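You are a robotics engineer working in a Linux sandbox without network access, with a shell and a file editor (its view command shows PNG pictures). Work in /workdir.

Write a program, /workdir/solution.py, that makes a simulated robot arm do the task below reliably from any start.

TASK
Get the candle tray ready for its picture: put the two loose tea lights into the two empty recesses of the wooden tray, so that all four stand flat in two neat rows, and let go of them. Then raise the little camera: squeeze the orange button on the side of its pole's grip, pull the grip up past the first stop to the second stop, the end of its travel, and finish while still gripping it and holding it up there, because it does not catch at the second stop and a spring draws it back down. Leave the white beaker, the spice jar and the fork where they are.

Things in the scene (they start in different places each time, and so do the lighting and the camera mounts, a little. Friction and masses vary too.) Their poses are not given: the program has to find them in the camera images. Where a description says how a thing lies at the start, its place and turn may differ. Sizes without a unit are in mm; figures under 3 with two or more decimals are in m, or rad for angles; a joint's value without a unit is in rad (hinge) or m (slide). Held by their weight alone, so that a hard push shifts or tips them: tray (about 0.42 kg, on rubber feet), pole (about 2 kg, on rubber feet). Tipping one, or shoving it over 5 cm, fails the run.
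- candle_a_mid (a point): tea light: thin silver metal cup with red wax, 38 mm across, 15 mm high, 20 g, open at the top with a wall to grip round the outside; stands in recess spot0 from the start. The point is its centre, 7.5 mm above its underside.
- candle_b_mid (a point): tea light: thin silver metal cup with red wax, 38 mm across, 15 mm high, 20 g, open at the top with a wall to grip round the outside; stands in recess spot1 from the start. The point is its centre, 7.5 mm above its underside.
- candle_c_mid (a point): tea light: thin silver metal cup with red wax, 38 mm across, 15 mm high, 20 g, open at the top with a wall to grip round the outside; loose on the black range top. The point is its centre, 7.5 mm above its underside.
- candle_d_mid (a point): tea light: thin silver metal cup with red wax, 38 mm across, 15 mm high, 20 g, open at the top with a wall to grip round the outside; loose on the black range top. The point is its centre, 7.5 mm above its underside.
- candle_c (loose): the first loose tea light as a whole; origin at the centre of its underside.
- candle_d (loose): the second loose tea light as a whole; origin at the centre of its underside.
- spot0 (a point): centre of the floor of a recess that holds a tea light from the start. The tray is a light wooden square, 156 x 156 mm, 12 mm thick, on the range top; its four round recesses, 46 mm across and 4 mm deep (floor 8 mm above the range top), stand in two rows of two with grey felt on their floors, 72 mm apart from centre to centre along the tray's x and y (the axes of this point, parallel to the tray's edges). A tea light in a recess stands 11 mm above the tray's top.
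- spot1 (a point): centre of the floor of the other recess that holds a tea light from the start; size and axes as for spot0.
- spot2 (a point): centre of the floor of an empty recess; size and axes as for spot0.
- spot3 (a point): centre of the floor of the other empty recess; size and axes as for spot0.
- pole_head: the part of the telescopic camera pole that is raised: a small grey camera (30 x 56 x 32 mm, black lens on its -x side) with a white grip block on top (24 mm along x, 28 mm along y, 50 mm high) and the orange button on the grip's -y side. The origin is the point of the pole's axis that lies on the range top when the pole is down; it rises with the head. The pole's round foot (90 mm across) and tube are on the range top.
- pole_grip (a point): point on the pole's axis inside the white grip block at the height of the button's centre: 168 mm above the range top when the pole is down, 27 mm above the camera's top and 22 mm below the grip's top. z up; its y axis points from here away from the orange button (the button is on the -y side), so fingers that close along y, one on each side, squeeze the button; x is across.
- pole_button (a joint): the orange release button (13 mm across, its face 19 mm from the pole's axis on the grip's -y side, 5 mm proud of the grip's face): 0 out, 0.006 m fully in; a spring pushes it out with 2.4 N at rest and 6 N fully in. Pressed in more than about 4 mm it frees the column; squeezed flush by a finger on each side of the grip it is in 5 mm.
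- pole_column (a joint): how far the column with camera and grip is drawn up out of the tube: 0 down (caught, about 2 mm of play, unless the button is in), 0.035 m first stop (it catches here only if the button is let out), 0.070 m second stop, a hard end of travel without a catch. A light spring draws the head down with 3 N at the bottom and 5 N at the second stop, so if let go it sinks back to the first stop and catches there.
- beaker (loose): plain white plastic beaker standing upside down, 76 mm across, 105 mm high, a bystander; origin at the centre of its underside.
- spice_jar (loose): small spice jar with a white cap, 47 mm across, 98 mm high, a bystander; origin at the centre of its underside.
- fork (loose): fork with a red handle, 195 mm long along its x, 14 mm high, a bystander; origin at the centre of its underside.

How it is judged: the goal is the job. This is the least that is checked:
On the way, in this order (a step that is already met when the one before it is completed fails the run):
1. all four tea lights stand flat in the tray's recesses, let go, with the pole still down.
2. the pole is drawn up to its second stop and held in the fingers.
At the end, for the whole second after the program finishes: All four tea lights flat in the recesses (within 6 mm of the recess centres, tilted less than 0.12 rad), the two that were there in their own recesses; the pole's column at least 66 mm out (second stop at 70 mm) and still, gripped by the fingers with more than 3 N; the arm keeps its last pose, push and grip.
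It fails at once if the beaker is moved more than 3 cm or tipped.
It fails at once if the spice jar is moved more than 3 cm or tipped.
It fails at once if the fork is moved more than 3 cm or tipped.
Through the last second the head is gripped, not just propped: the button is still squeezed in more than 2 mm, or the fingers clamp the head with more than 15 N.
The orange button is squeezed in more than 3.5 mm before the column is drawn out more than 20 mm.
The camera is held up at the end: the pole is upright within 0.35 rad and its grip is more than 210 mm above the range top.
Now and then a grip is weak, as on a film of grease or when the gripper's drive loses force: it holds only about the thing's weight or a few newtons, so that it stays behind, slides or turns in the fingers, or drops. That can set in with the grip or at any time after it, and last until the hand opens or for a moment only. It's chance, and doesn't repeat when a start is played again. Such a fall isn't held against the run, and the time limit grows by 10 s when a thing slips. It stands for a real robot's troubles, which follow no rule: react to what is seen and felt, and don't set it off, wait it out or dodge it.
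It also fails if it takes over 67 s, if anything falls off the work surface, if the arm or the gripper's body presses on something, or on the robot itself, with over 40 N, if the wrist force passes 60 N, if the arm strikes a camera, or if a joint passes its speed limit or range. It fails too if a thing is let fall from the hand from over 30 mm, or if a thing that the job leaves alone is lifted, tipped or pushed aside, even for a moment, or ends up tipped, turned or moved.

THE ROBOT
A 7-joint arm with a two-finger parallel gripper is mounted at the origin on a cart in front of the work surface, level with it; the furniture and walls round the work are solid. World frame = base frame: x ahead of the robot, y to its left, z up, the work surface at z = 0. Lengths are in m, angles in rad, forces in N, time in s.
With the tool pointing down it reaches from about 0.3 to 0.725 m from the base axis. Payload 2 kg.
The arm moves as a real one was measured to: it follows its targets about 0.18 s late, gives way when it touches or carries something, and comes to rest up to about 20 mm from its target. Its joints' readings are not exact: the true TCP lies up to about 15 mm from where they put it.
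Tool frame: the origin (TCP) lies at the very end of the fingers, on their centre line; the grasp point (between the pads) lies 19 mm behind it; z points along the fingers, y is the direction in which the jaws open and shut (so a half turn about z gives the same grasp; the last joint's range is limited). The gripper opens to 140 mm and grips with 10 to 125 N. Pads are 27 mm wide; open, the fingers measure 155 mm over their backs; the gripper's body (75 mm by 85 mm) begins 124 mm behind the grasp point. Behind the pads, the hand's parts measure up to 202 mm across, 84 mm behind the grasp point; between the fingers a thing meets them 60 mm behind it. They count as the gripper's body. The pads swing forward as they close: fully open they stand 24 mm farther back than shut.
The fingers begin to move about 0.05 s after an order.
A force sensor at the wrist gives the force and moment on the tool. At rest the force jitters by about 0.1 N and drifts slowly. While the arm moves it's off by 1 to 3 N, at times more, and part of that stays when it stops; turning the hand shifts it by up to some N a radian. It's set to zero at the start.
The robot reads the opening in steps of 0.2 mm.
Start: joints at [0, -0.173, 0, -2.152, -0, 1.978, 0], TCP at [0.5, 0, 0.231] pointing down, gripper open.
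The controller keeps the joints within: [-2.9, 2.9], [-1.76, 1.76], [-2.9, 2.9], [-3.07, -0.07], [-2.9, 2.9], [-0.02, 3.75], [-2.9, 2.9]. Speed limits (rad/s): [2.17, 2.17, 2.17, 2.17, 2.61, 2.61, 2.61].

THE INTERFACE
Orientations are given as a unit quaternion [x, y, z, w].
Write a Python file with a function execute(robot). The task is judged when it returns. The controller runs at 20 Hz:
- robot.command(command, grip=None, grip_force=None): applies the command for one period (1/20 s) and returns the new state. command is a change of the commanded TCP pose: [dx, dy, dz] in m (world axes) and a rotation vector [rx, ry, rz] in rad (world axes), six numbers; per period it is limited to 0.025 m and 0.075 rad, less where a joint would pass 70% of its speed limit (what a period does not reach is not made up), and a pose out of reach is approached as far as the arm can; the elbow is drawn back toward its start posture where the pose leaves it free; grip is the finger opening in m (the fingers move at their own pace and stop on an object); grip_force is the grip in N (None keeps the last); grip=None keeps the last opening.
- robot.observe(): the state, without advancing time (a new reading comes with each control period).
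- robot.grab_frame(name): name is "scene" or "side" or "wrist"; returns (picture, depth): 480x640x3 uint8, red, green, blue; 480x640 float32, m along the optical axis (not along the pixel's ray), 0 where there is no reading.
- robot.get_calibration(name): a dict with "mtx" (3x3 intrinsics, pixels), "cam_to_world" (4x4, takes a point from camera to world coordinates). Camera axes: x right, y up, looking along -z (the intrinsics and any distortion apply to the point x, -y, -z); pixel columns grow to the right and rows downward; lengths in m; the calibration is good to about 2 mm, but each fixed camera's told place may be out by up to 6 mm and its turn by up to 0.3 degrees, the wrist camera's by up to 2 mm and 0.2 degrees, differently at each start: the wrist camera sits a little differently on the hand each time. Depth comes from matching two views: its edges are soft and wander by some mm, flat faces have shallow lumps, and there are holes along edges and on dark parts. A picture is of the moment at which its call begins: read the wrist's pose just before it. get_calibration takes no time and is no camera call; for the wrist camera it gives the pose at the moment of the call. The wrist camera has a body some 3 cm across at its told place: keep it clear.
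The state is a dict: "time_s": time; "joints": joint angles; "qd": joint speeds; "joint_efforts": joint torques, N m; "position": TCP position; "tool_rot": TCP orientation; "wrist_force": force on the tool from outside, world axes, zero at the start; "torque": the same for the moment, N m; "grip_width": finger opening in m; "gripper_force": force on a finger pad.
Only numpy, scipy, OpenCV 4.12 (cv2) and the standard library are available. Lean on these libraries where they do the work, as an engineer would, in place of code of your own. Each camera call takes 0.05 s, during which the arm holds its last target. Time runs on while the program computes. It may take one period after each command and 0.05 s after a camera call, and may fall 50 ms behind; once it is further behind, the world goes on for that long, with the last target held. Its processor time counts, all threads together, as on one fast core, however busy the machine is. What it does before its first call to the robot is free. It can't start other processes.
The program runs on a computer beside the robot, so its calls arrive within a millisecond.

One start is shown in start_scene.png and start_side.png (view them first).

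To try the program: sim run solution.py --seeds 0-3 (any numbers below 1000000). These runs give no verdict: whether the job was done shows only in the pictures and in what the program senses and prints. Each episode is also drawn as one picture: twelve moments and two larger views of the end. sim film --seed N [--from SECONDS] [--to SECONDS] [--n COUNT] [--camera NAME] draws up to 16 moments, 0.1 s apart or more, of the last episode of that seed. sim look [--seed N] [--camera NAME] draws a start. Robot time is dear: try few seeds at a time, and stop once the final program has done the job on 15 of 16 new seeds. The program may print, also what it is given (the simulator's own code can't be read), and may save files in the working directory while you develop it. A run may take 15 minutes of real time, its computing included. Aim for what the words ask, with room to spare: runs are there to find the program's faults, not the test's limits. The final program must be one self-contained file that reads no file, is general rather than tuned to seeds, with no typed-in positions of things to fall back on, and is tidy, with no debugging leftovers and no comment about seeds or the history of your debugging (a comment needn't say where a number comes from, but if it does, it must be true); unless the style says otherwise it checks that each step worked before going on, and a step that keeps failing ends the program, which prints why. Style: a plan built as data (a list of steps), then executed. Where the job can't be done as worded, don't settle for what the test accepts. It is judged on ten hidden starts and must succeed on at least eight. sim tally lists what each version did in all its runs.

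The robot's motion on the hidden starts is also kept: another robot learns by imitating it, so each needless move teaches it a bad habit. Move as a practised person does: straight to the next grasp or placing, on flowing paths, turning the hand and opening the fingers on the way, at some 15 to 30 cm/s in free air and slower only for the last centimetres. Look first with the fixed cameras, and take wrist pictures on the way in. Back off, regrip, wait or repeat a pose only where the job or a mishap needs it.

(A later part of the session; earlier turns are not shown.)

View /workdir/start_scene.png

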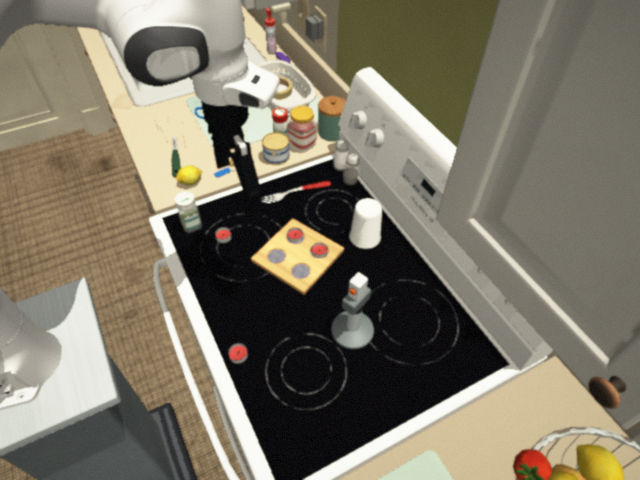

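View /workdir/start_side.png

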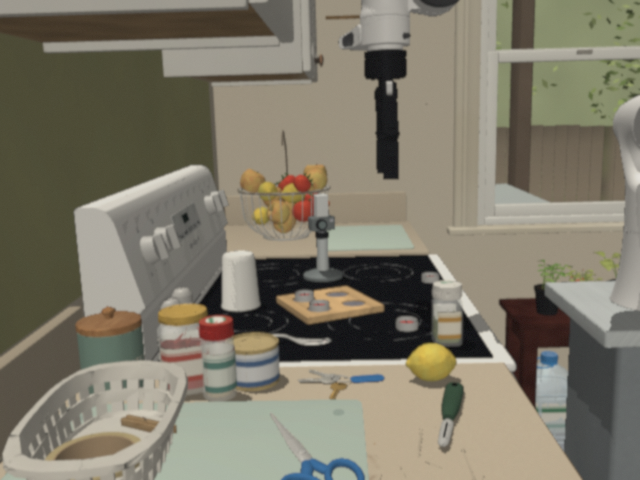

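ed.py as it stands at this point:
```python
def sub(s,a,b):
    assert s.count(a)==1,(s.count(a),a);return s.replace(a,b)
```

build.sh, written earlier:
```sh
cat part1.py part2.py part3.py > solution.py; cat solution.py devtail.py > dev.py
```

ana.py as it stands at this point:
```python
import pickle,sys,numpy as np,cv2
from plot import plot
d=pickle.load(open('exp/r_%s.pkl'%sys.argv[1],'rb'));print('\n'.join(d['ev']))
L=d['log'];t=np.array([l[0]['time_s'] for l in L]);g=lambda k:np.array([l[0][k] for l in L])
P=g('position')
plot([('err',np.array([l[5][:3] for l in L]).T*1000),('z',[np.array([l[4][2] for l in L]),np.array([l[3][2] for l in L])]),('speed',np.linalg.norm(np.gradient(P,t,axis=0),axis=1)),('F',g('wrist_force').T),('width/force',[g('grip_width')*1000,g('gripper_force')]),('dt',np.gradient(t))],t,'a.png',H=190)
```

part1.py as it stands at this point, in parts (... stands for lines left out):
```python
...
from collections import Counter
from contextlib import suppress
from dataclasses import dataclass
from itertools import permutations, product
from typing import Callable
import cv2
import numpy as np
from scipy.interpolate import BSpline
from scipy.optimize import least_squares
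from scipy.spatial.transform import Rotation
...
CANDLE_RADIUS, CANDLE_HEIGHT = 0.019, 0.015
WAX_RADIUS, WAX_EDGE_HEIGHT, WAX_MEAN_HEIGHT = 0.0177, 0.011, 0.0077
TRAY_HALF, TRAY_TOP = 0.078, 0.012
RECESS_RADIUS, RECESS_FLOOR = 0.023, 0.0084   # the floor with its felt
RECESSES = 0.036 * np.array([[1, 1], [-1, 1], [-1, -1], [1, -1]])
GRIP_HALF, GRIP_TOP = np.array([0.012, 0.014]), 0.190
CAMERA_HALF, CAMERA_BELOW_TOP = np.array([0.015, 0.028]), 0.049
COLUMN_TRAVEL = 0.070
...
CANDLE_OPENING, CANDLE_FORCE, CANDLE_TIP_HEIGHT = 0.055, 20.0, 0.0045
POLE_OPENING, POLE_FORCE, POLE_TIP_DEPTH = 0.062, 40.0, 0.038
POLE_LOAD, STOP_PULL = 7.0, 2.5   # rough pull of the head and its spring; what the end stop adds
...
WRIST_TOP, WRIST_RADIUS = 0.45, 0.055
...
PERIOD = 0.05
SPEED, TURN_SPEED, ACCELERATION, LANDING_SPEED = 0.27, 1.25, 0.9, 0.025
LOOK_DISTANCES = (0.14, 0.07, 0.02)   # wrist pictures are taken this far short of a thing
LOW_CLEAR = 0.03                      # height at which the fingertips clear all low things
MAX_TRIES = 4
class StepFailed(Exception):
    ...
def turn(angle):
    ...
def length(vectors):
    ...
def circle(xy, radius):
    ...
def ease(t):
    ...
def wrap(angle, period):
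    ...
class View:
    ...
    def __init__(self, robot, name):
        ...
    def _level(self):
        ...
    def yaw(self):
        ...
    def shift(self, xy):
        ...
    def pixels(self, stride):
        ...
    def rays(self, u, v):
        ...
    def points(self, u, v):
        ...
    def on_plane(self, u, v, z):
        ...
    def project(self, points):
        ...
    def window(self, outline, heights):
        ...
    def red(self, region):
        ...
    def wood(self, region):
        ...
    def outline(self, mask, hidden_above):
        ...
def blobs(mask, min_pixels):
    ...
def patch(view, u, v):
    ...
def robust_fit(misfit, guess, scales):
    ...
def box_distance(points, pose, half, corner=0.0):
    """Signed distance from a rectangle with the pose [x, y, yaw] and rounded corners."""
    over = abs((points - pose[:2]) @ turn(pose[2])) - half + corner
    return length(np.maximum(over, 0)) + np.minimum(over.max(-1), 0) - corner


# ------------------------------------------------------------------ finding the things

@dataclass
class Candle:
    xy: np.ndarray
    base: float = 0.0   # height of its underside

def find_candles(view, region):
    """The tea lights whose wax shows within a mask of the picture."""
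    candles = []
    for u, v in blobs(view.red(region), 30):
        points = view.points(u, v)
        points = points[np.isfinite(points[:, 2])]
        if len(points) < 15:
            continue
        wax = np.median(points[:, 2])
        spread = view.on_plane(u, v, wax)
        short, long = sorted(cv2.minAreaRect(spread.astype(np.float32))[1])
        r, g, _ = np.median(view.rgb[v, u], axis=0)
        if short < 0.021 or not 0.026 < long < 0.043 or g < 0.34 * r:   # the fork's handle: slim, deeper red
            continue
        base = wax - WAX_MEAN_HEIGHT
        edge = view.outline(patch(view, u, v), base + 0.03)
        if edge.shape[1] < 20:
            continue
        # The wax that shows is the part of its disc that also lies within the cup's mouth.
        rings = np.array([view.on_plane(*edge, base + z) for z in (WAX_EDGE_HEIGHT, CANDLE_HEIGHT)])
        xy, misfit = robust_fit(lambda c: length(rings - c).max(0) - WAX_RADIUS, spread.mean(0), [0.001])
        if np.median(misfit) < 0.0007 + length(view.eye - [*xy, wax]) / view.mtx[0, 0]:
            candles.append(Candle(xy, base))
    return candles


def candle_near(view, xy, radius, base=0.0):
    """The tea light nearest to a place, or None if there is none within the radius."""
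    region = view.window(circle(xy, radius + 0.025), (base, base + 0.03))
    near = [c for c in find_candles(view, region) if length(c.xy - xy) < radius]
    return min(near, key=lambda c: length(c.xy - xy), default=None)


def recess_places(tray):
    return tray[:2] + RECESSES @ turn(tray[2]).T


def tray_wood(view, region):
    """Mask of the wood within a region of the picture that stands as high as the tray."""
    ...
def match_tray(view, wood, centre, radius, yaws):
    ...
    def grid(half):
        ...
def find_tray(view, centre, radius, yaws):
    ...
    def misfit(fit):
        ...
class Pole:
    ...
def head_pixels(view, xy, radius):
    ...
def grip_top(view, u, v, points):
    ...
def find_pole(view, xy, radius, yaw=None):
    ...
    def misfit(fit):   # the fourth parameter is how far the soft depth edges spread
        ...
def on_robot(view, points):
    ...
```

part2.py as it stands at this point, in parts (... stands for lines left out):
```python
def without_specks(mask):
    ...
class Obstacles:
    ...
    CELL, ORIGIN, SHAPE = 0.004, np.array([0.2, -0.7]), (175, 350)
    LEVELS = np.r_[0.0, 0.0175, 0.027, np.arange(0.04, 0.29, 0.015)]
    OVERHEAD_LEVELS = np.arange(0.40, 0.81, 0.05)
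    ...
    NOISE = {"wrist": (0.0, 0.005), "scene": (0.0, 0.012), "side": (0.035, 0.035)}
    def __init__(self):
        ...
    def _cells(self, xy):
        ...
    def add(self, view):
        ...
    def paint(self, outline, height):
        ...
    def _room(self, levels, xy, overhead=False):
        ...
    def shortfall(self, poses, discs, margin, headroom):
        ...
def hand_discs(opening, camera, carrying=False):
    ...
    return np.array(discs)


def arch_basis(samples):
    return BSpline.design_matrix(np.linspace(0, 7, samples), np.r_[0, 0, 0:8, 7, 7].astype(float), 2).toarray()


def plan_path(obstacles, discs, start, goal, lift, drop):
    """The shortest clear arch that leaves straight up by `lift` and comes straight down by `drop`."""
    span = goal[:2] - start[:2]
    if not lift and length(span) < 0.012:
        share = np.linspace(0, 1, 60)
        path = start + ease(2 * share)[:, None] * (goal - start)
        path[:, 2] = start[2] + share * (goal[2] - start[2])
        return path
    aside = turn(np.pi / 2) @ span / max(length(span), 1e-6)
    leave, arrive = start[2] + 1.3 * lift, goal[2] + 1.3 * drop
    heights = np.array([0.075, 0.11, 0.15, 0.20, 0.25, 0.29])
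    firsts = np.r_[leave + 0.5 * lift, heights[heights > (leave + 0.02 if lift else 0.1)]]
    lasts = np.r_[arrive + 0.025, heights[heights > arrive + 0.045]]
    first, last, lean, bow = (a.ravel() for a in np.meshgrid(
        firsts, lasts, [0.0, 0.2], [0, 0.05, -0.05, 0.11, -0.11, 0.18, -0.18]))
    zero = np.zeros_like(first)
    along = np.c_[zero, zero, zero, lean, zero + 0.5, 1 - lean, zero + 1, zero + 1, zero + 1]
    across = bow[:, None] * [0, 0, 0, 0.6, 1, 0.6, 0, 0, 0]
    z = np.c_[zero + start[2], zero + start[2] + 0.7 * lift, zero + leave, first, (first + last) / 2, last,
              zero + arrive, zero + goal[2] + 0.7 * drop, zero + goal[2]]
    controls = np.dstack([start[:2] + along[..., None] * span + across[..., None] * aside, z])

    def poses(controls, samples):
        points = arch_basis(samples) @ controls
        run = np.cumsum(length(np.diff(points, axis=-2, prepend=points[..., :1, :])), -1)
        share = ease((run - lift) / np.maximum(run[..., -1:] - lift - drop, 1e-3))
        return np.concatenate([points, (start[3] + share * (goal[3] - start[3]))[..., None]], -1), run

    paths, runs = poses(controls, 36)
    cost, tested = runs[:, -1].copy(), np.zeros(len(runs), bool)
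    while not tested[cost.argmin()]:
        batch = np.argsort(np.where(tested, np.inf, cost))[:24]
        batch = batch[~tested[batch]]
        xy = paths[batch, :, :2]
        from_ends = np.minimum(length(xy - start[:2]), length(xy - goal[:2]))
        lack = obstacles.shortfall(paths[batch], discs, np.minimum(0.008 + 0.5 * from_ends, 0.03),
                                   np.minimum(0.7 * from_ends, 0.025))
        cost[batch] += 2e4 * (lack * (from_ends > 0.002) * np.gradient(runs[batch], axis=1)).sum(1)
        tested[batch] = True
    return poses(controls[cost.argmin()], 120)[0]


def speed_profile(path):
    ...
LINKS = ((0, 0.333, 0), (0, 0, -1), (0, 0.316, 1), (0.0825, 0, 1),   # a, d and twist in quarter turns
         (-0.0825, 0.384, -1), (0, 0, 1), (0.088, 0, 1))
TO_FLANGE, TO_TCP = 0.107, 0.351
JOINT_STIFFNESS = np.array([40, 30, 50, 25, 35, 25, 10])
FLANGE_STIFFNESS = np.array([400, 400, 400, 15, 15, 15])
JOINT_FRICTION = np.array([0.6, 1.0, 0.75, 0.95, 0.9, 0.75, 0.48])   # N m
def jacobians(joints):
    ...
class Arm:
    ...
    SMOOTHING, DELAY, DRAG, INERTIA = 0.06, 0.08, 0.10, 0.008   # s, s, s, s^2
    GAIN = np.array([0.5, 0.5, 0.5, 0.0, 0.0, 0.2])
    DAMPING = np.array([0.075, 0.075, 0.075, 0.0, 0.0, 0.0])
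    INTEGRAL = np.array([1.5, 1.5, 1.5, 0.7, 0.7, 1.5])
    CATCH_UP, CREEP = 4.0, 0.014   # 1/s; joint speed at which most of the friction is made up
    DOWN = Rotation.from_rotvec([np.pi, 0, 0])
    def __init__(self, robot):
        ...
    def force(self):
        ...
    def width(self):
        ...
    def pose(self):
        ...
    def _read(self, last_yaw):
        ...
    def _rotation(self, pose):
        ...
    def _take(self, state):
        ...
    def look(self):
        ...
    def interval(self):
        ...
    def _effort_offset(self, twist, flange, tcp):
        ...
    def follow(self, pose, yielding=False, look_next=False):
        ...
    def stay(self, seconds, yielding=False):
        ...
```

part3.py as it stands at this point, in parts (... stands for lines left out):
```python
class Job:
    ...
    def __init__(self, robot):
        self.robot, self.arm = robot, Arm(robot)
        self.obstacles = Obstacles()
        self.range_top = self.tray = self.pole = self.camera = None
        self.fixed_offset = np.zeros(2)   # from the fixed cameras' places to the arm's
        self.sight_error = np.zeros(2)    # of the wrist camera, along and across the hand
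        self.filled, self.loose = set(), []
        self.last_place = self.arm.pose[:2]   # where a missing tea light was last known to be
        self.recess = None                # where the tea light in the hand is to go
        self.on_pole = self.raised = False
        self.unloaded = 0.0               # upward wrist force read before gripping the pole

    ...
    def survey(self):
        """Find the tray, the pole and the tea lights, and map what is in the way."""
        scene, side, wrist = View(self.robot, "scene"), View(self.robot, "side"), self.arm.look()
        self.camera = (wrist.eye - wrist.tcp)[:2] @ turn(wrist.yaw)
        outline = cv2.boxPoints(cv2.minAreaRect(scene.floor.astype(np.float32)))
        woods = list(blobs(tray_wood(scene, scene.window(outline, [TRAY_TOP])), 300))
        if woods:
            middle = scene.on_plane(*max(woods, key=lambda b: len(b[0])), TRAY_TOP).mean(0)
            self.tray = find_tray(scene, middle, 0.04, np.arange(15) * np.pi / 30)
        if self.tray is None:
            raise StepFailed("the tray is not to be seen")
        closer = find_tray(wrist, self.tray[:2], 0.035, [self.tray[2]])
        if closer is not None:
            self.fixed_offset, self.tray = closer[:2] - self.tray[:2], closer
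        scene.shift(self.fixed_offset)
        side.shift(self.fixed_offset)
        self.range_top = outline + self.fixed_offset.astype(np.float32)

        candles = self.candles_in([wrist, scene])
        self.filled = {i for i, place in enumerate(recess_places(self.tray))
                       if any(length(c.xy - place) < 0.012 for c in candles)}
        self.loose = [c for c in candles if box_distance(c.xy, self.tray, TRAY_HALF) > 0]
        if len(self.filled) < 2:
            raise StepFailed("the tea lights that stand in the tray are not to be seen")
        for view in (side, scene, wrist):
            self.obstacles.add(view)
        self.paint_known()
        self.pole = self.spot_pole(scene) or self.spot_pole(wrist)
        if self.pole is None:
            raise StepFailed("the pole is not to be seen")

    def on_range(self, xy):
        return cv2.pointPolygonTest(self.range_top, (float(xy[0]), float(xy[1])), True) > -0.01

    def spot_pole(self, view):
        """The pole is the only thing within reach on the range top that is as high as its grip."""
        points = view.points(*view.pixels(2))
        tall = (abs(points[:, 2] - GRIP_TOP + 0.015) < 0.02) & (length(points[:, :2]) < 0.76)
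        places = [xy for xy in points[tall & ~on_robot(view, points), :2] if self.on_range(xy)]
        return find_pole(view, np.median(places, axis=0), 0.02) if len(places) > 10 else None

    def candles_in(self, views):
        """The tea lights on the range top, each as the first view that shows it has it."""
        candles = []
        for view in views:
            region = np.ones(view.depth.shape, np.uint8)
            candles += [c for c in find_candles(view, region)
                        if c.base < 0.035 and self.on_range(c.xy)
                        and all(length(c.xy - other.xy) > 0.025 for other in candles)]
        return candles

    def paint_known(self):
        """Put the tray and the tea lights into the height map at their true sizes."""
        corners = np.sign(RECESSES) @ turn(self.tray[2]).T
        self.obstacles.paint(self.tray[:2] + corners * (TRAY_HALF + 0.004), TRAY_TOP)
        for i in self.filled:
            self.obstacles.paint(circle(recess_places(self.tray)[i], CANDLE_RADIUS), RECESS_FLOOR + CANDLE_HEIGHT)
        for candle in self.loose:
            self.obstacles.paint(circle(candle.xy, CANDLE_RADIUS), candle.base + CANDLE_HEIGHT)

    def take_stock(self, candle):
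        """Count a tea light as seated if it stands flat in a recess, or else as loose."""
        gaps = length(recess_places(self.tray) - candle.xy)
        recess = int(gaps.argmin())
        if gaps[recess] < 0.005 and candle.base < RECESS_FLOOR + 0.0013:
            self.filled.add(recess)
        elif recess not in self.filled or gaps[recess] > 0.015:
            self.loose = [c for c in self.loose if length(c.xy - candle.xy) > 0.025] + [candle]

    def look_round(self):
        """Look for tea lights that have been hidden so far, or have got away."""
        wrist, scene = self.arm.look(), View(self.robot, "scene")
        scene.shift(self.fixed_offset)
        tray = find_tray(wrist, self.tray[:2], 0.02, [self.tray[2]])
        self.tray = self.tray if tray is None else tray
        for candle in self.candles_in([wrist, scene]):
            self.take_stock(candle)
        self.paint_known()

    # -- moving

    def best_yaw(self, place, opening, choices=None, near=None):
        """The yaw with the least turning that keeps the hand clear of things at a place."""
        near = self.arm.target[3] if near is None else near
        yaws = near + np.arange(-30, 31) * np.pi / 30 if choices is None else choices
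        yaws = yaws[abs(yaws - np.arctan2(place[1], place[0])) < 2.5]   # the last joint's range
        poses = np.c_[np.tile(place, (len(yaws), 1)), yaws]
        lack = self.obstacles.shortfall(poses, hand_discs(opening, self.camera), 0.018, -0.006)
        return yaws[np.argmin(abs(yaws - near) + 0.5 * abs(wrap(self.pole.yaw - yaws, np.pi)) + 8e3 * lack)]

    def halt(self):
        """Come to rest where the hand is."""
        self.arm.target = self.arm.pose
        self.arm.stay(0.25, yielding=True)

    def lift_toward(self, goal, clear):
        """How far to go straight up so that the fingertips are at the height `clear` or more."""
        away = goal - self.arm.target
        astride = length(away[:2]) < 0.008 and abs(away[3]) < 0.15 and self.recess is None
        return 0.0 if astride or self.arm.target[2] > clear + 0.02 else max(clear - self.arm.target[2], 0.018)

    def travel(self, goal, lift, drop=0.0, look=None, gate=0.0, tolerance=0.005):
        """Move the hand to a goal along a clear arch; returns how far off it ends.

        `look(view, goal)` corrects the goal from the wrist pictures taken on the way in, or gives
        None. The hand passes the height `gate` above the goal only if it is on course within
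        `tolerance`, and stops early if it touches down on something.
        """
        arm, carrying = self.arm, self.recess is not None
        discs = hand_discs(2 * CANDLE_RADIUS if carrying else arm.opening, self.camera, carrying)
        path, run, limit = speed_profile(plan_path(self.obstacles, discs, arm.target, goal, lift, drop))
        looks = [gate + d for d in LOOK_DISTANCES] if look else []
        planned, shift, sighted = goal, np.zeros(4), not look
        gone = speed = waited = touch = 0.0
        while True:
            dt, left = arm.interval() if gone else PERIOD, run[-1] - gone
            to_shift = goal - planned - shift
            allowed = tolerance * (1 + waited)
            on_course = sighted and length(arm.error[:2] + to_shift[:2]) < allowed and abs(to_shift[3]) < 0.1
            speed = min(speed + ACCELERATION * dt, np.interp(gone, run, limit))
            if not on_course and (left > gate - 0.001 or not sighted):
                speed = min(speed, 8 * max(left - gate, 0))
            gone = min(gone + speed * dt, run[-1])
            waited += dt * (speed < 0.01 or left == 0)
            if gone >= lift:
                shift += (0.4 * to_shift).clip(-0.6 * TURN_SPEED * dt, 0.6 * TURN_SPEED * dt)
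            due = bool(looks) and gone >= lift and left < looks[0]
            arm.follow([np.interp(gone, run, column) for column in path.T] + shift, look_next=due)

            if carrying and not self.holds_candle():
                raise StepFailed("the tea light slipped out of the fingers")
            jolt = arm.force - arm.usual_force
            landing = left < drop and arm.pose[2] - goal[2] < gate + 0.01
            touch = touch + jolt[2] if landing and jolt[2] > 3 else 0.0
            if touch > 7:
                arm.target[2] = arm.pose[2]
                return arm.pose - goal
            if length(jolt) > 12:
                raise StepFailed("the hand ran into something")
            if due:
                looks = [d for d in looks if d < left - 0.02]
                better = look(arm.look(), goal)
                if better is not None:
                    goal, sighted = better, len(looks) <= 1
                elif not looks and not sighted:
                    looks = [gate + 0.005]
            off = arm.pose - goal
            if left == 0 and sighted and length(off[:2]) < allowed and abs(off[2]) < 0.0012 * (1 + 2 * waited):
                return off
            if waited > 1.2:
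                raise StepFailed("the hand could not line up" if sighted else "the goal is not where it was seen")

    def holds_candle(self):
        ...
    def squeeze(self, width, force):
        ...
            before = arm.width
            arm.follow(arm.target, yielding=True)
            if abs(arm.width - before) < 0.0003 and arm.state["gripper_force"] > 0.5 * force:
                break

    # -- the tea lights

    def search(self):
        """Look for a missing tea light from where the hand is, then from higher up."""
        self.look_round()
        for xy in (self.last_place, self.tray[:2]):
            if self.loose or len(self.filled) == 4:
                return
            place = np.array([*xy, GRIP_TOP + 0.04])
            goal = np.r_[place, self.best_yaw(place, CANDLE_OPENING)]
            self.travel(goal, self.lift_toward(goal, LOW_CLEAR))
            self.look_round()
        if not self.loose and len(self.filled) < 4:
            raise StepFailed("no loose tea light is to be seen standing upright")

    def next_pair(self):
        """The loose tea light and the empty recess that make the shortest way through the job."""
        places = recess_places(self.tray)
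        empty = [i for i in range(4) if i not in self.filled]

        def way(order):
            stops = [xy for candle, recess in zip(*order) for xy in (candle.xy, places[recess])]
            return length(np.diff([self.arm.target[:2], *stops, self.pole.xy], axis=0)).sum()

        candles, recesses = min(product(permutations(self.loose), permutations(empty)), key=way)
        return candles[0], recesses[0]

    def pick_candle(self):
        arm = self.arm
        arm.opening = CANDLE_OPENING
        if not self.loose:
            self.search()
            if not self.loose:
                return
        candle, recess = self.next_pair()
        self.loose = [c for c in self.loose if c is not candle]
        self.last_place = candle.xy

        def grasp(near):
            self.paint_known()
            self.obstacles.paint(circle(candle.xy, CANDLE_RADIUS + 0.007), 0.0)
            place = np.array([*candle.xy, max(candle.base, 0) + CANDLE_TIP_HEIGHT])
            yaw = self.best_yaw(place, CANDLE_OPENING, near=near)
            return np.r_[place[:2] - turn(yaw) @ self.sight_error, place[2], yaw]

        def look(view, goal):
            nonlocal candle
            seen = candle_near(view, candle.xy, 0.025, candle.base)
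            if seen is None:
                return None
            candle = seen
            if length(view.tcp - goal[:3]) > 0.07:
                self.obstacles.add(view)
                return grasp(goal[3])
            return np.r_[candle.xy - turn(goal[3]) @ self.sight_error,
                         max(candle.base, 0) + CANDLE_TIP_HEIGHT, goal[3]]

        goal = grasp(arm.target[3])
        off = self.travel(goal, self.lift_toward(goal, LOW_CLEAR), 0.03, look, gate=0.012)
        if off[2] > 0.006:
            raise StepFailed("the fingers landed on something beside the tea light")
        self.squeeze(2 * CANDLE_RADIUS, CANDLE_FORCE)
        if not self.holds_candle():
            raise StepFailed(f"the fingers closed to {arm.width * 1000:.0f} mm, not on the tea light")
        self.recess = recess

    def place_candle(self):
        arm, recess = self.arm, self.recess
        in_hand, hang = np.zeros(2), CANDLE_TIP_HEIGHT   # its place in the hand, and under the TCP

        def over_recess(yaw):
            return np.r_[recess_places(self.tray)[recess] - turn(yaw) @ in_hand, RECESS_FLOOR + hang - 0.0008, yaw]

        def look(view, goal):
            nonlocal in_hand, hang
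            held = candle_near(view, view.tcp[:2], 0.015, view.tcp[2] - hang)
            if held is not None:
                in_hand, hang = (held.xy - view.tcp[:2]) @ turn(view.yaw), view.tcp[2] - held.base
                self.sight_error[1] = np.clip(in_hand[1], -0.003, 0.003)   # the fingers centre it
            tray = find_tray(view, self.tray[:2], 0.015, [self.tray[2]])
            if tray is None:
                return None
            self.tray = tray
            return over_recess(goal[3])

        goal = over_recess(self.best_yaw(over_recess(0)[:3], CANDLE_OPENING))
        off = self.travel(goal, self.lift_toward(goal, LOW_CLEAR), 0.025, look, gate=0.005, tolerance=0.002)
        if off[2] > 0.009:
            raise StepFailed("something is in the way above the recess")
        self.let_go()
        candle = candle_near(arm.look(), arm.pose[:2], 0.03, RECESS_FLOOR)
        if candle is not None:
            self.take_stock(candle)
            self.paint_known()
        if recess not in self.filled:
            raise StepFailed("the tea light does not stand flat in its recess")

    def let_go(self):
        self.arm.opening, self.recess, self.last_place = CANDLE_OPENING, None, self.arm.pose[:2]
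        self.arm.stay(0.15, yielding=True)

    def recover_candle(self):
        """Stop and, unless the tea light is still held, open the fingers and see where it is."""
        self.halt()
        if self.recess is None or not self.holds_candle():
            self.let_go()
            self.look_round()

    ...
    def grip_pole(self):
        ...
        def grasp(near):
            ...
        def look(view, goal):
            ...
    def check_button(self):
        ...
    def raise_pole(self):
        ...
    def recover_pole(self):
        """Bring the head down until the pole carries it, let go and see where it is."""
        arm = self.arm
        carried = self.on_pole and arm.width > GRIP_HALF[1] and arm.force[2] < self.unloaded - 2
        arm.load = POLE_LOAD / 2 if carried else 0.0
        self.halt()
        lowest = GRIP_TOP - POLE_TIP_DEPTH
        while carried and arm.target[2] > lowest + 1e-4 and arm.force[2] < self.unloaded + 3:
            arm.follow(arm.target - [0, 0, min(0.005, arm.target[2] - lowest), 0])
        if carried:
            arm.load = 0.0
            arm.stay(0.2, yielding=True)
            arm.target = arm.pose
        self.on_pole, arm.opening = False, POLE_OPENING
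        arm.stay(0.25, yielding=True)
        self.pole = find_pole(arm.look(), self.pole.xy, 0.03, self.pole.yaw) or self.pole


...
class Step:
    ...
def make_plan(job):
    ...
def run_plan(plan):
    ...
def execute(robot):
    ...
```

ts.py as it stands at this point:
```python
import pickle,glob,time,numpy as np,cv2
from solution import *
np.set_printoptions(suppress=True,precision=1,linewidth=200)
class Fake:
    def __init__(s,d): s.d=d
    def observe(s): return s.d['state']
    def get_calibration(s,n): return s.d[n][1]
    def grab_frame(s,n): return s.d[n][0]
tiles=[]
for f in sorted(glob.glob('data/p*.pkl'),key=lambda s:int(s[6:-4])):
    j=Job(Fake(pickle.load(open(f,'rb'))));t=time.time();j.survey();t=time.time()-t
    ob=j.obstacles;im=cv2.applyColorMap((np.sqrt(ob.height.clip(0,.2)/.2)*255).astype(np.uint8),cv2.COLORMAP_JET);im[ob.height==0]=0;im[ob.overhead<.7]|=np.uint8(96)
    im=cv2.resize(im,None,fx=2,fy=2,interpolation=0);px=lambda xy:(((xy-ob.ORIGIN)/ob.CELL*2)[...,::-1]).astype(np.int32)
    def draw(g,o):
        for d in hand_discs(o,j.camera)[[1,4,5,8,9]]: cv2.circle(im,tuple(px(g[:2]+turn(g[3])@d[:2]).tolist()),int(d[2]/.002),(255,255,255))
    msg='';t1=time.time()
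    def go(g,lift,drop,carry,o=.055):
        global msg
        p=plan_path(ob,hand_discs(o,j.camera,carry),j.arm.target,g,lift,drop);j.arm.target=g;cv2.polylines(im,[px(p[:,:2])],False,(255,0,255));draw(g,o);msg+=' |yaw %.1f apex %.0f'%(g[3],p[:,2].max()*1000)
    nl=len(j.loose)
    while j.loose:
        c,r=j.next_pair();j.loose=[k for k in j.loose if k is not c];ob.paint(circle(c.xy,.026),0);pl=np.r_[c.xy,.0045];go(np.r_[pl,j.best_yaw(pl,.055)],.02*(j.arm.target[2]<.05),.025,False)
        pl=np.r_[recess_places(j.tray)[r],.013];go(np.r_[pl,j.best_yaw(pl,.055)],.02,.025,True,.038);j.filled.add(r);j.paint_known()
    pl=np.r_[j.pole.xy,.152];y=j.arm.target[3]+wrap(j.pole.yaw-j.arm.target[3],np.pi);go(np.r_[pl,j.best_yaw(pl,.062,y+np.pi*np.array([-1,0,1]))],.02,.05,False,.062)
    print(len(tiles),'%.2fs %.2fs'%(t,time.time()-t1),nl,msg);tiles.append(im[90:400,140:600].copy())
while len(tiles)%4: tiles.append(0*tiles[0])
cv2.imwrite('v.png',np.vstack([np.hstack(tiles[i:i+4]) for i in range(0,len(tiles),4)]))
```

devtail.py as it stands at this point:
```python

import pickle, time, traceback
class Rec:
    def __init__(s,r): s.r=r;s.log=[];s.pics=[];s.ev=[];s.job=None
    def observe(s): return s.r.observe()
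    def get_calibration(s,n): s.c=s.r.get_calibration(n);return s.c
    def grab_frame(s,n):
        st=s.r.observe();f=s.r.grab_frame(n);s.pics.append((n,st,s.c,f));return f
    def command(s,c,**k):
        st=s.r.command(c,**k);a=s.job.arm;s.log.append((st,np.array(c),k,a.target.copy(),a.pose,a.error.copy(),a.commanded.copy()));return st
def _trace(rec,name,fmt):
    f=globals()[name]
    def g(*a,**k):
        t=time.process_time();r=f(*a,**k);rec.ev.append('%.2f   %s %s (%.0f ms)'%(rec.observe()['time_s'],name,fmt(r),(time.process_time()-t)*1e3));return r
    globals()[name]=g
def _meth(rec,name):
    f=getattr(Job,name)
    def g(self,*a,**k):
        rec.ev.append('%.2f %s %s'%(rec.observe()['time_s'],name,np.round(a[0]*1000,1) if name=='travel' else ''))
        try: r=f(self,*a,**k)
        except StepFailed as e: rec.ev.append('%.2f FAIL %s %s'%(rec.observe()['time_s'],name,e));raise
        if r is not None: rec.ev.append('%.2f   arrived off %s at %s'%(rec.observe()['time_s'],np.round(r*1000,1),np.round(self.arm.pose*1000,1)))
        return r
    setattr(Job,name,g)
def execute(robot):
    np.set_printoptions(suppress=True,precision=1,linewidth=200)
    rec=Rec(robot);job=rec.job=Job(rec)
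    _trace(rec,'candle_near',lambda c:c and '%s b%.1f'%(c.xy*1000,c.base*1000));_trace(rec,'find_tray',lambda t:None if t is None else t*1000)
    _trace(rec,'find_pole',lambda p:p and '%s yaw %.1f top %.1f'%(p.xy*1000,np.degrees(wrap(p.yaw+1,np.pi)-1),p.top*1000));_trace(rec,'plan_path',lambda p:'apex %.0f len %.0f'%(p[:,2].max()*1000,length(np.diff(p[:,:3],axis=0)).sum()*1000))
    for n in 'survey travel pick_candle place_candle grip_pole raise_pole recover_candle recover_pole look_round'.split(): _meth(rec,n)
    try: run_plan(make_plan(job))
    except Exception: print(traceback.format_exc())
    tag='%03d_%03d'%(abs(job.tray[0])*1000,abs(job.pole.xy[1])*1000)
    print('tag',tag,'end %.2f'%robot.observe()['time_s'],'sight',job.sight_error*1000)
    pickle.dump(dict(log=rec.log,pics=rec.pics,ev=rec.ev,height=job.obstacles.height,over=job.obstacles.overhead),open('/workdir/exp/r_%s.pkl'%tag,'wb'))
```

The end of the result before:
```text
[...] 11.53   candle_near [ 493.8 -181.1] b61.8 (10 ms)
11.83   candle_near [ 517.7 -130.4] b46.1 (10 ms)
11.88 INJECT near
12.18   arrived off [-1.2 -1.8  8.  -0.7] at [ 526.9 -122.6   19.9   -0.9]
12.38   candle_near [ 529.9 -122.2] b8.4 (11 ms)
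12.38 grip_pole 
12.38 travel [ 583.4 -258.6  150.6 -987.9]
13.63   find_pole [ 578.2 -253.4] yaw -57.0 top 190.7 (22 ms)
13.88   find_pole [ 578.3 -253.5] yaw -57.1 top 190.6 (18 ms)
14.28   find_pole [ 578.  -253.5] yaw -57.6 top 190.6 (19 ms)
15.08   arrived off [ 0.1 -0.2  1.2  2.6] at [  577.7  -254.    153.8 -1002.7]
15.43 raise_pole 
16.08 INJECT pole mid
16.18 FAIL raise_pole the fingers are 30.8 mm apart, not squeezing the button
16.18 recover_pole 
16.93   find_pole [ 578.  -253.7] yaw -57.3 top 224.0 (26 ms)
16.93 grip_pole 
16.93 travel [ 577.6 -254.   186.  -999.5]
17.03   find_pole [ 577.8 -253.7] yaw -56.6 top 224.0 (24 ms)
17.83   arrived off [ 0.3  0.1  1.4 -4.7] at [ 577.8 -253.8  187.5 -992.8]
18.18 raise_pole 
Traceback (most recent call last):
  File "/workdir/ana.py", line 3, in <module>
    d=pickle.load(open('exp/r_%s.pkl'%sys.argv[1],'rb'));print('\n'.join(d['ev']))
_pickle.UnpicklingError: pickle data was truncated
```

```bash
cd /workdir; cat > frames.py <<'E'
import pickle,sys,numpy as np,cv2
d=pickle.load(open('exp/r_%s.pkl'%sys.argv[1],'rb'));a,b=map(float,sys.argv[2:4]);T=[]
for n,s,c,f in d['pics']:
    if a<=s['time_s']<=b:
        im=f[0][...,::-1].copy();cv2.putText(im,'%s %.2f'%(n,s['time_s']),(5,20),0,.7,(0,255,255));T.append(im)
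while len(T)%3: T.append(0*T[0])
cv2.imwrite('v.png',np.vstack([np.hstack(T[i:i+3]) for i in range(0,len(T),3)]))
E
python3 frames.py 486_312 4.3 7.95
```

View /workdir/v.png

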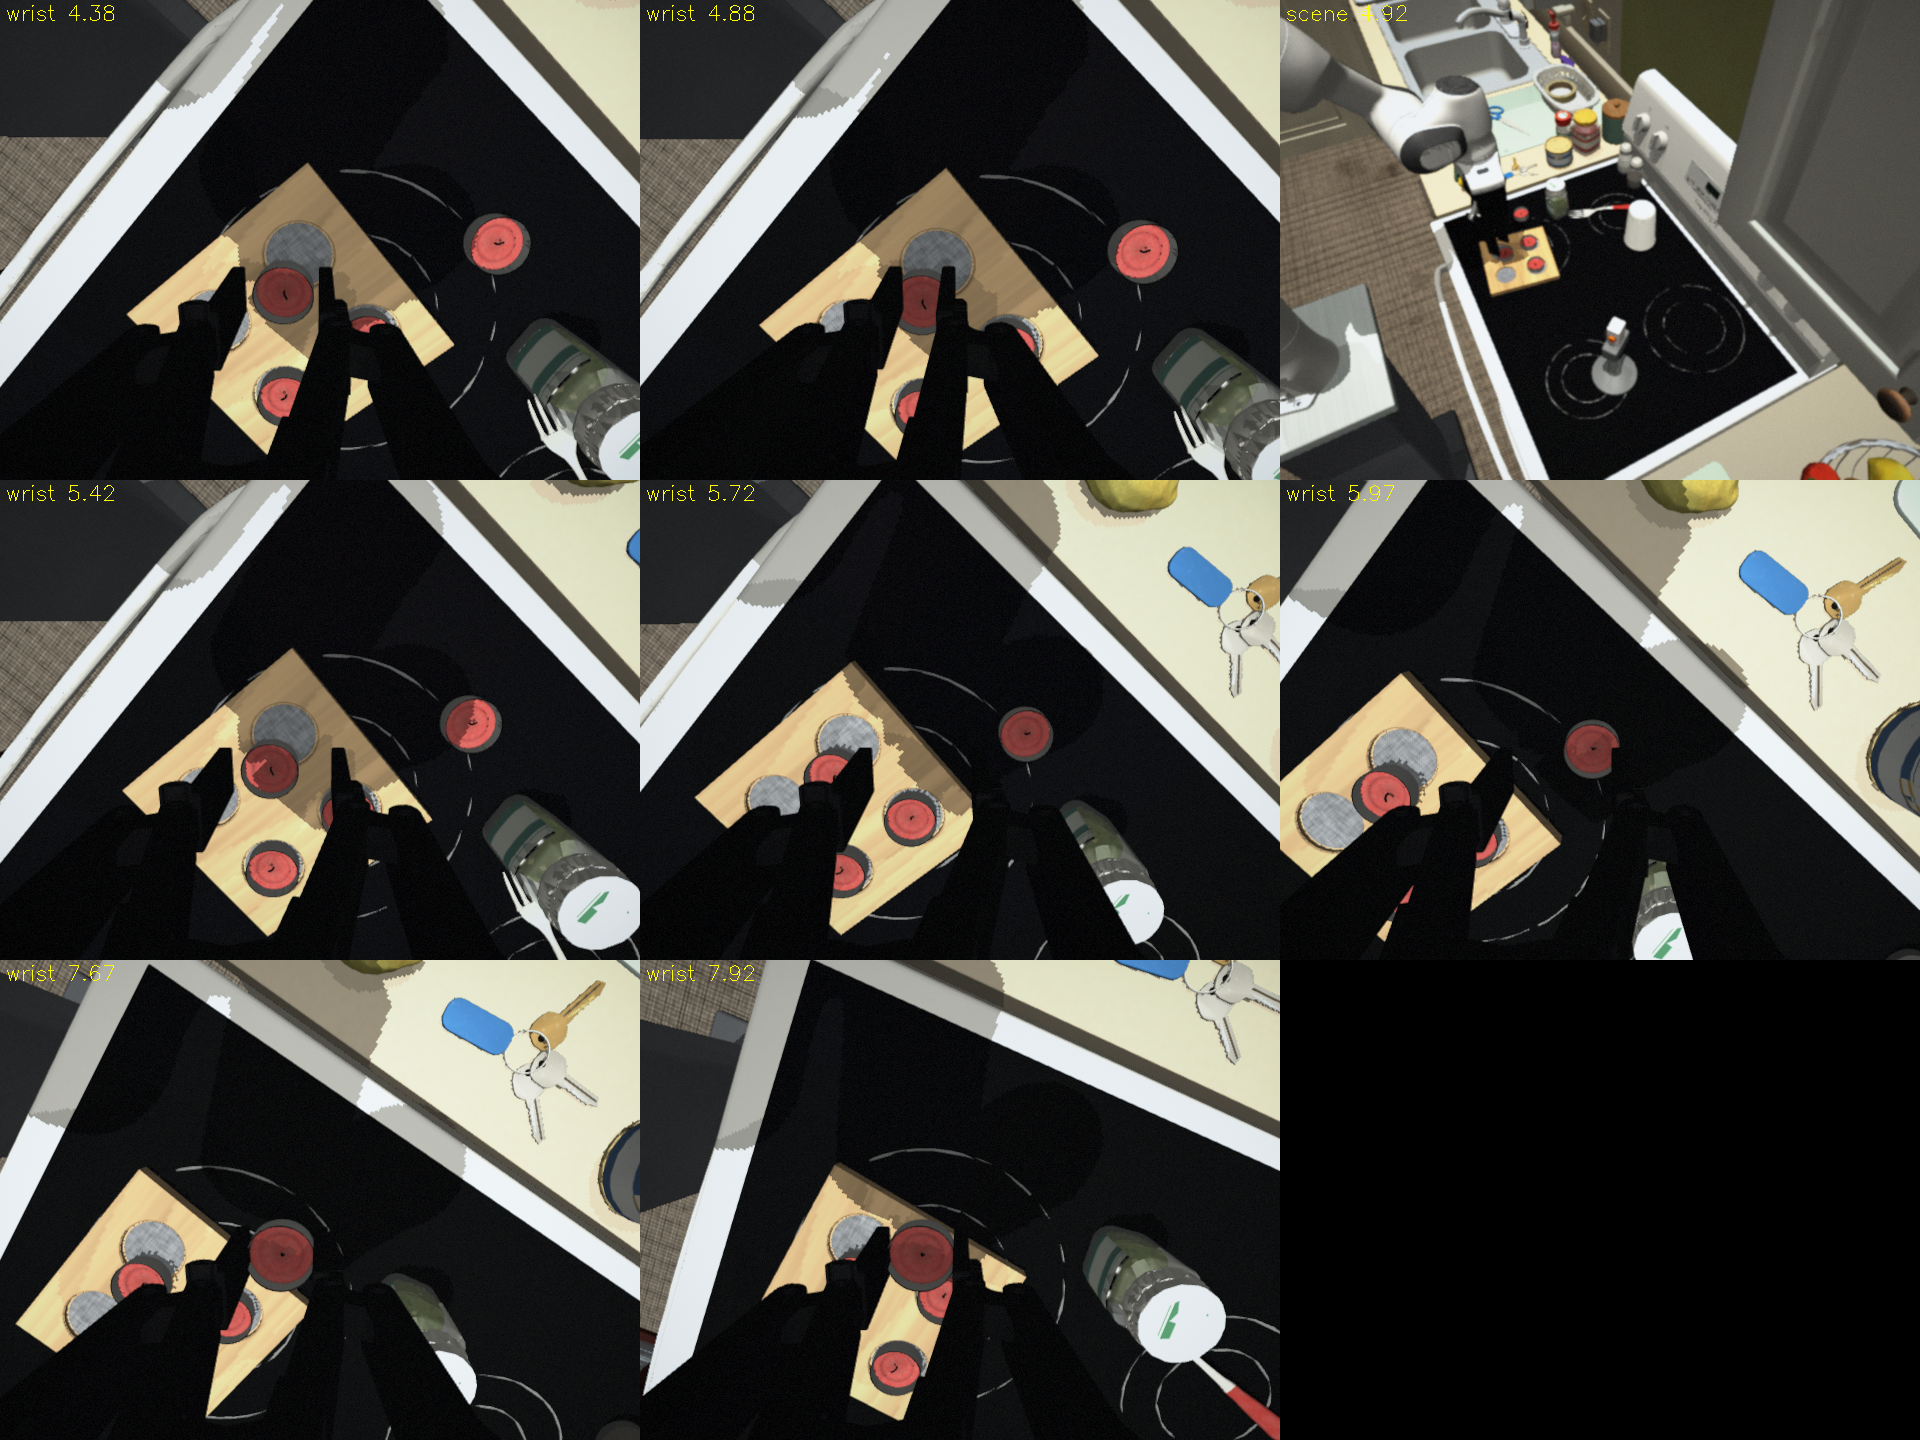

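```bash
cd /workdir; python3 - <<'E'
from ed import sub
s=open('part1.py').read()
s=sub(s,"np.median(misfit) < 0.0007 +","np.median(misfit) < 0.0015 +")
s=sub(s,'''def recess_places(tray):''','''def box_corners(pose, half):
    return pose[:2] + (np.sign(RECESSES) * half) @ turn(pose[2]).T


def recess_places(tray):''')
open('part1.py','w').write(s)

s=open('part2.py').read()
s=sub(s,'''def plan_path(obstacles, discs, start, goal, lift, drop):
    """The shortest clear arch that leaves straight up by `lift` and comes straight down by `drop`."""''','''def plan_path(obstacles, discs, start, goal, lift, drop, bounds=None):
    """The shortest clear arch that leaves straight up by `lift` and comes straight down by `drop`.

    If `bounds` is given, as a rectangle's pose and half sizes, the arch keeps well within it.
    """''')
s=sub(s,"        cost[batch] += 2e4","        if bounds:\n            lack += 0.05 * np.maximum(box_distance(xy, *bounds) + 0.04, 0) ** 2\n        cost[batch] += 2e4")
open('part2.py','w').write(s)

s=open('part3.py').read()
s=sub(s,"        self.filled, self.loose = set(), []\n","        self.filled, self.loose = set(), []\n        self.counted = 0                  # tea lights found so far\n")
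s=sub(s,'''        outline = cv2.boxPoints(cv2.minAreaRect(scene.floor.astype(np.float32)))
''','''        outline = cv2.boxPoints(cv2.minAreaRect(scene.floor.astype(np.float32)))
''')
s=sub(s,"        self.range_top = outline + self.fixed_offset.astype(np.float32)\n","        centre, size, degrees = cv2.minAreaRect(scene.floor.astype(np.float32))\n        self.range_top = (np.array([*centre, np.radians(degrees)]), np.array(size) / 2)\n")
s=sub(s,"cv2.boxPoints(cv2.minAreaRect(scene.floor.astype(np.float32)))","cv2.convexHull(scene.floor.astype(np.float32))[:, 0]")
s=sub(s,'''    def on_range(self, xy):
        return cv2.pointPolygonTest(self.range_top, (float(xy[0]), float(xy[1])), True) > -0.01

''','')
s=sub(s,"        places = [xy for xy in points[tall & ~on_robot(view, points), :2] if self.on_range(xy)]\n","        places = points[tall & ~on_robot(view, points) & (box_distance(points[:, :2], *self.range_top) < 0), :2]\n")
s=sub(s,"c.base < 0.035 and self.on_range(c.xy)","c.base < 0.035 and box_distance(c.xy, *self.range_top) < 0.03")
s=sub(s,'''        corners = np.sign(RECESSES) @ turn(self.tray[2]).T
        self.obstacles.paint(self.tray[:2] + corners * (TRAY_HALF + 0.004), TRAY_TOP)
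''','''        self.obstacles.paint(box_corners(self.tray, TRAY_HALF + 0.004), TRAY_TOP)
''')
a=s.index("    def take_stock(");b=s.index("    # -- moving")
s=s[:a]+'''    def take_stock(self, candle):
        """Count a tea light as seated if it is plainly flat in a recess, or else as loose."""
        gaps = length(recess_places(self.tray) - candle.xy)
        recess = int(gaps.argmin())
        if recess in self.filled and gaps[recess] < 0.025 and candle.base < TRAY_TOP + 0.004:
            return
        self.loose = [c for c in self.loose if length(c.xy - candle.xy) > 0.025]
        if candle.close_up and gaps[recess] < 0.005 and candle.base < RECESS_FLOOR + 0.0013:
            self.filled.add(recess)
        else:
            self.loose.append(candle)

    def look_round(self):
        """Look for tea lights that have been hidden so far, or have got away."""
        wrist, scene = self.arm.look(), View(self.robot, "scene")
        scene.shift(self.fixed_offset)
        tray = find_tray(wrist, self.tray[:2], 0.02, [self.tray[2]])
        self.tray = self.tray if tray is None else tray
        for candle in self.candles_in([wrist, scene]):
            self.take_stock(candle)
        self.paint_known()

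'''+s[b:]
s=sub(s,'''    def halt(self):
        """Come to rest where the hand is."""
        self.arm.target = self.arm.pose
        self.arm.stay(0.25, yielding=True)

''','')
s=sub(s,'''        path, run, limit = speed_profile(plan_path(self.obstacles, discs, arm.target, goal, lift, drop))
''','''        bounds = self.range_top if carrying else None
        path, run, limit = speed_profile(plan_path(self.obstacles, discs, arm.target, goal, lift, drop, bounds))
''')
s=sub(s,'''                raise StepFailed("the tea light slipped out of the fingers")
''','''                arm.brake()
                raise StepFailed("the tea light slipped out of the fingers")
''')
s=sub(s,'''                raise StepFailed("the hand ran into something")
''','''                arm.target = arm.pose
                raise StepFailed("the hand ran into something")
''')
s=sub(s,"< gate + 0.01\n","< max(gate + 0.01, 0.02)\n")
a=s.index("    def search(");b=s.index("    def next_pair(")
s=s[:a]+'''    def missing(self):
        """Whether the tea light that is needed next, or one that was found before, is out of sight."""
        wanted = min(4, max(self.counted, len(self.filled) + 1))
        return len(self.filled) + len(self.loose) < wanted

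    def search(self):
        """Look for a missing tea light from where the hand is, then from higher up."""
        self.look_round()
        for xy in (self.last_place, self.tray[:2]):
            if not self.missing():
                return
            place = np.array([*xy, GRIP_TOP + 0.04])
            goal = np.r_[place, self.best_yaw(place, CANDLE_OPENING)]
            self.travel(goal, self.lift_toward(goal, LOW_CLEAR))
            self.look_round()
        if self.missing():
            raise StepFailed("a tea light is nowhere to be seen with its wax up")

'''+s[b:]
s=sub(s,'''            return length(np.diff([self.arm.target[:2], *stops, self.pole.xy], axis=0)).sum()
''','''            off_tray = box_distance(stops[0], self.tray, TRAY_HALF) > 0   # one that lies on it comes first
            return off_tray, length(np.diff([self.arm.target[:2], *stops, self.pole.xy], axis=0)).sum()
''')
s=sub(s,'''        if not self.loose:
            self.search()
            if not self.loose:
                return
        candle, recess''','''        if self.missing():
            self.search()
            return
        self.counted = len(self.filled) + len(self.loose)
        candle, recess''')
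s=sub(s,"            if held is not None:\n","            if held is not None and view.tcp[2] - held.base < CANDLE_HEIGHT:\n")
s=sub(s,"        if off[2] > 0.009:","        if off[2] > 0.02:")
s=sub(s,'''        self.arm.stay(0.15, yielding=True)
''','''        self.arm.open_fingers()
''')
s=sub(s,'''        self.halt()
        if self.recess is None or not self.holds_candle():
            self.let_go()
            self.look_round()
''','''        held = self.recess is not None and self.holds_candle()
        if not held:
            self.let_go()
        self.arm.stay(0.15, yielding=True)
        if not held:
            self.look_round()
''')
s=sub(s,'''        self.halt()
        lowest =''','''        arm.target = arm.pose
        arm.stay(0.15, yielding=True)
        lowest =''')
s=sub(s,'''        arm.stay(0.25, yielding=True)
        self.pole =''','''        arm.open_fingers()
        arm.stay(0.1, yielding=True)
        self.pole =''')
open('part3.py','w').write(s)

s=open('part2.py').read()
s+='''
    def brake(self):
        """Cut a move short, without turning back or sinking any further."""
        self.target = (self.target + self.pose) / 2
        self.target[2] = max(self.target[2], self.pose[2])

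    def open_fingers(self):
        """Wait for the fingers to reach the opening asked for."""
        for _ in range(12):
            self.follow(self.target, yielding=True)
            if self.width > self.opening - 0.003:
                break
'''
open('part2.py','w').write(s)
s=open('part1.py').read()
s=sub(s,"    base: float = 0.0   # height of its underside\n","    base: float      # height of its underside\n    close_up: bool   # seen by the wrist camera, and so to within a millimetre\n")
s=sub(s,"Candle(xy, base)",'Candle(xy, base, view.name == "wrist")')
open('part1.py','w').write(s)
E
sed -i 's/s.pics.append((n,st,s.c,f));return f/s.pics.append((n,st,s.c,f));return f/; s/pics=rec.pics,/pics=[(n,a,c,(f[0],f[1].astype(np.float16))) for n,a,c,f in rec.pics[:40]],/' devtail.py
sh build.sh; OMP_NUM_THREADS=1 python3 ts.py; python3 - <<'E'
exec(open('ts.py').read().split("tiles=[]")[0])
for f in sorted(glob.glob('data/p*.pkl'),key=lambda s:int(s[6:-4])):
    r=Fake(pickle.load(open(f,'rb')));j=Job(r);j.survey();o=''
    for n in ('scene','wrist'):
        v=View(r,n)
        if n=='scene': v.shift(j.fixed_offset)
        u,w=v.pixels(1);P=v.points(u,w);hsv=cv2.cvtColor(v.rgb,cv2.COLOR_RGB2HSV)[w,u]
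        m=(box_distance(P[:,:2],j.tray,.07)<0)&(length(P[:,None,:2]-recess_places(j.tray)).min(1)>.031)&(abs(P[:,2]-.012)<.005)
        g=(box_distance(P[:,:2],*j.range_top)<-.03)&(abs(P[:,2])<.003)
        o+=' %s wood lo%s hi%s glass V90 %d'%(n,np.percentile(hsv[m],2,axis=0).astype(int),np.percentile(hsv[m],98,axis=0).astype(int),np.percentile(hsv[g,2],90))
    print(o)
E
```

```text
0 0.33s 0.07s 2  |yaw -0.0 apex 230 |yaw -0.0 apex 66 |yaw -0.0 apex 72 |yaw -0.7 apex 74 |yaw -1.1 apex 234
1 0.32s 0.09s 2  |yaw 0.3 apex 230 |yaw 0.3 apex 74 |yaw 0.3 apex 103 |yaw 0.3 apex 66 |yaw 1.8 apex 233
2 0.29s 0.07s 2  |yaw -0.0 apex 230 |yaw -0.0 apex 66 |yaw -0.0 apex 72 |yaw -0.0 apex 66 |yaw -1.0 apex 234
3 0.29s 0.08s 2  |yaw 0.0 apex 230 |yaw 0.0 apex 66 |yaw -1.0 apex 72 |yaw -1.0 apex 74 |yaw -1.1 apex 234
4 0.30s 0.08s 2  |yaw -0.6 apex 230 |yaw -0.6 apex 74 |yaw -0.6 apex 72 |yaw -0.7 apex 74 |yaw -1.0 apex 232
5 0.27s 0.07s 2  |yaw 0.0 apex 230 |yaw -0.2 apex 66 |yaw -0.2 apex 72 |yaw -0.2 apex 66 |yaw -1.0 apex 232
6 0.29s 0.06s 2  |yaw -0.0 apex 230 |yaw -0.0 apex 66 |yaw -0.0 apex 72 |yaw -0.2 apex 66 |yaw -0.9 apex 232
7 0.22s 0.06s 2  |yaw -0.0 apex 230 |yaw -0.0 apex 66 |yaw -0.0 apex 103 |yaw -0.0 apex 110 |yaw -1.1 apex 234
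8 0.24s 0.08s 2  |yaw -0.5 apex 230 |yaw -0.5 apex 74 |yaw -0.5 apex 72 |yaw -0.5 apex 74 |yaw -0.9 apex 232
9 0.24s 0.05s 2  |yaw 0.0 apex 230 |yaw 0.0 apex 74 |yaw 0.0 apex 72 |yaw -0.2 apex 74 |yaw -0.4 apex 236
10 0.21s 0.05s 2  |yaw 0.0 apex 230 |yaw 0.0 apex 66 |yaw 0.0 apex 72 |yaw 0.1 apex 66 |yaw -1.3 apex 232
11 0.21s 0.05s 2  |yaw 0.0 apex 230 |yaw 0.0 apex 66 |yaw 0.0 apex 72 |yaw 0.0 apex 74 |yaw -1.3 apex 232
12 0.20s 0.05s 2  |yaw -0.0 apex 230 |yaw -0.0 apex 66 |yaw -0.0 apex 72 |yaw 0.1 apex 66 |yaw -1.1 apex 232
13 0.21s 0.05s 2  |yaw 0.0 apex 230 |yaw 0.0 apex 66 |yaw 0.0 apex 72 |yaw 0.0 apex 74 |yaw -0.4 apex 232
 scene wood lo[ 14 103 103] hi[ 19 124 241] glass V90 42 wrist wood lo[15 88 94] hi[ 17  95 224] glass V90 21
 scene wood lo[ 17 104 148] hi[ 24 142 251] glass V90 24 wrist wood lo[ 16 100 121] hi[ 18 108 231] glass V90 38
 scene wood lo[ 16  78 112] hi[ 25 126 252] glass V90 25 wrist wood lo[17 86 94] hi[ 20  97 235] glass V90 20
 scene wood lo[ 19  98 233] hi[ 23 120 250] glass V90 21 wrist wood lo[ 16  98 185] hi[ 18 102 223] glass V90 19
 scene wood lo[ 16  89 136] hi[ 26 136 242] glass V90 19 wrist wood lo[ 17  65 134] hi[ 29 100 233] glass V90 20
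 scene wood lo[ 16  93 123] hi[ 25 135 242] glass V90 36 wrist wood lo[ 16  67 124] hi[ 27  98 233] glass V90 30
 scene wood lo[ 18  92 233] hi[ 24 114 243] glass V90 34 wrist wood lo[ 19  62 232] hi[ 27  88 236] glass V90 21
 scene wood lo[ 16  98 147] hi[ 24 137 251] glass V90 36 wrist wood lo[ 16  89 126] hi[ 20 104 235] glass V90 19
 scene wood lo[ 15  97 156] hi[ 26 143 239] glass V90 35 wrist wood lo[ 15  69 141] hi[ 28 110 233] glass V90 21
 scene wood lo[ 18 105 234] hi[ 20 120 247] glass V90 22 wrist wood lo[ 15  86 215] hi[ 20 102 231] glass V90 42
 scene wood lo[ 16 106 152] hi[ 23 135 249] glass V90 49 wrist wood lo[ 16  96 130] hi[ 19 106 237] glass V90 19
 scene wood lo[ 20  79 246] hi[ 25 107 254] glass V90 24 wrist wood lo[ 15  91 202] hi[ 18 102 239] glass V90 18
 scene wood lo[ 16 112 112] hi[ 18 129 228] glass V90 38 wrist wood lo[ 16  88 117] hi[ 18  95 227] glass V90 20
 scene wood lo[ 17 105 136] hi[ 23 136 246] glass V90 23 wrist wood lo[ 17  95 117] hi[ 18 101 224] glass V90 27
```

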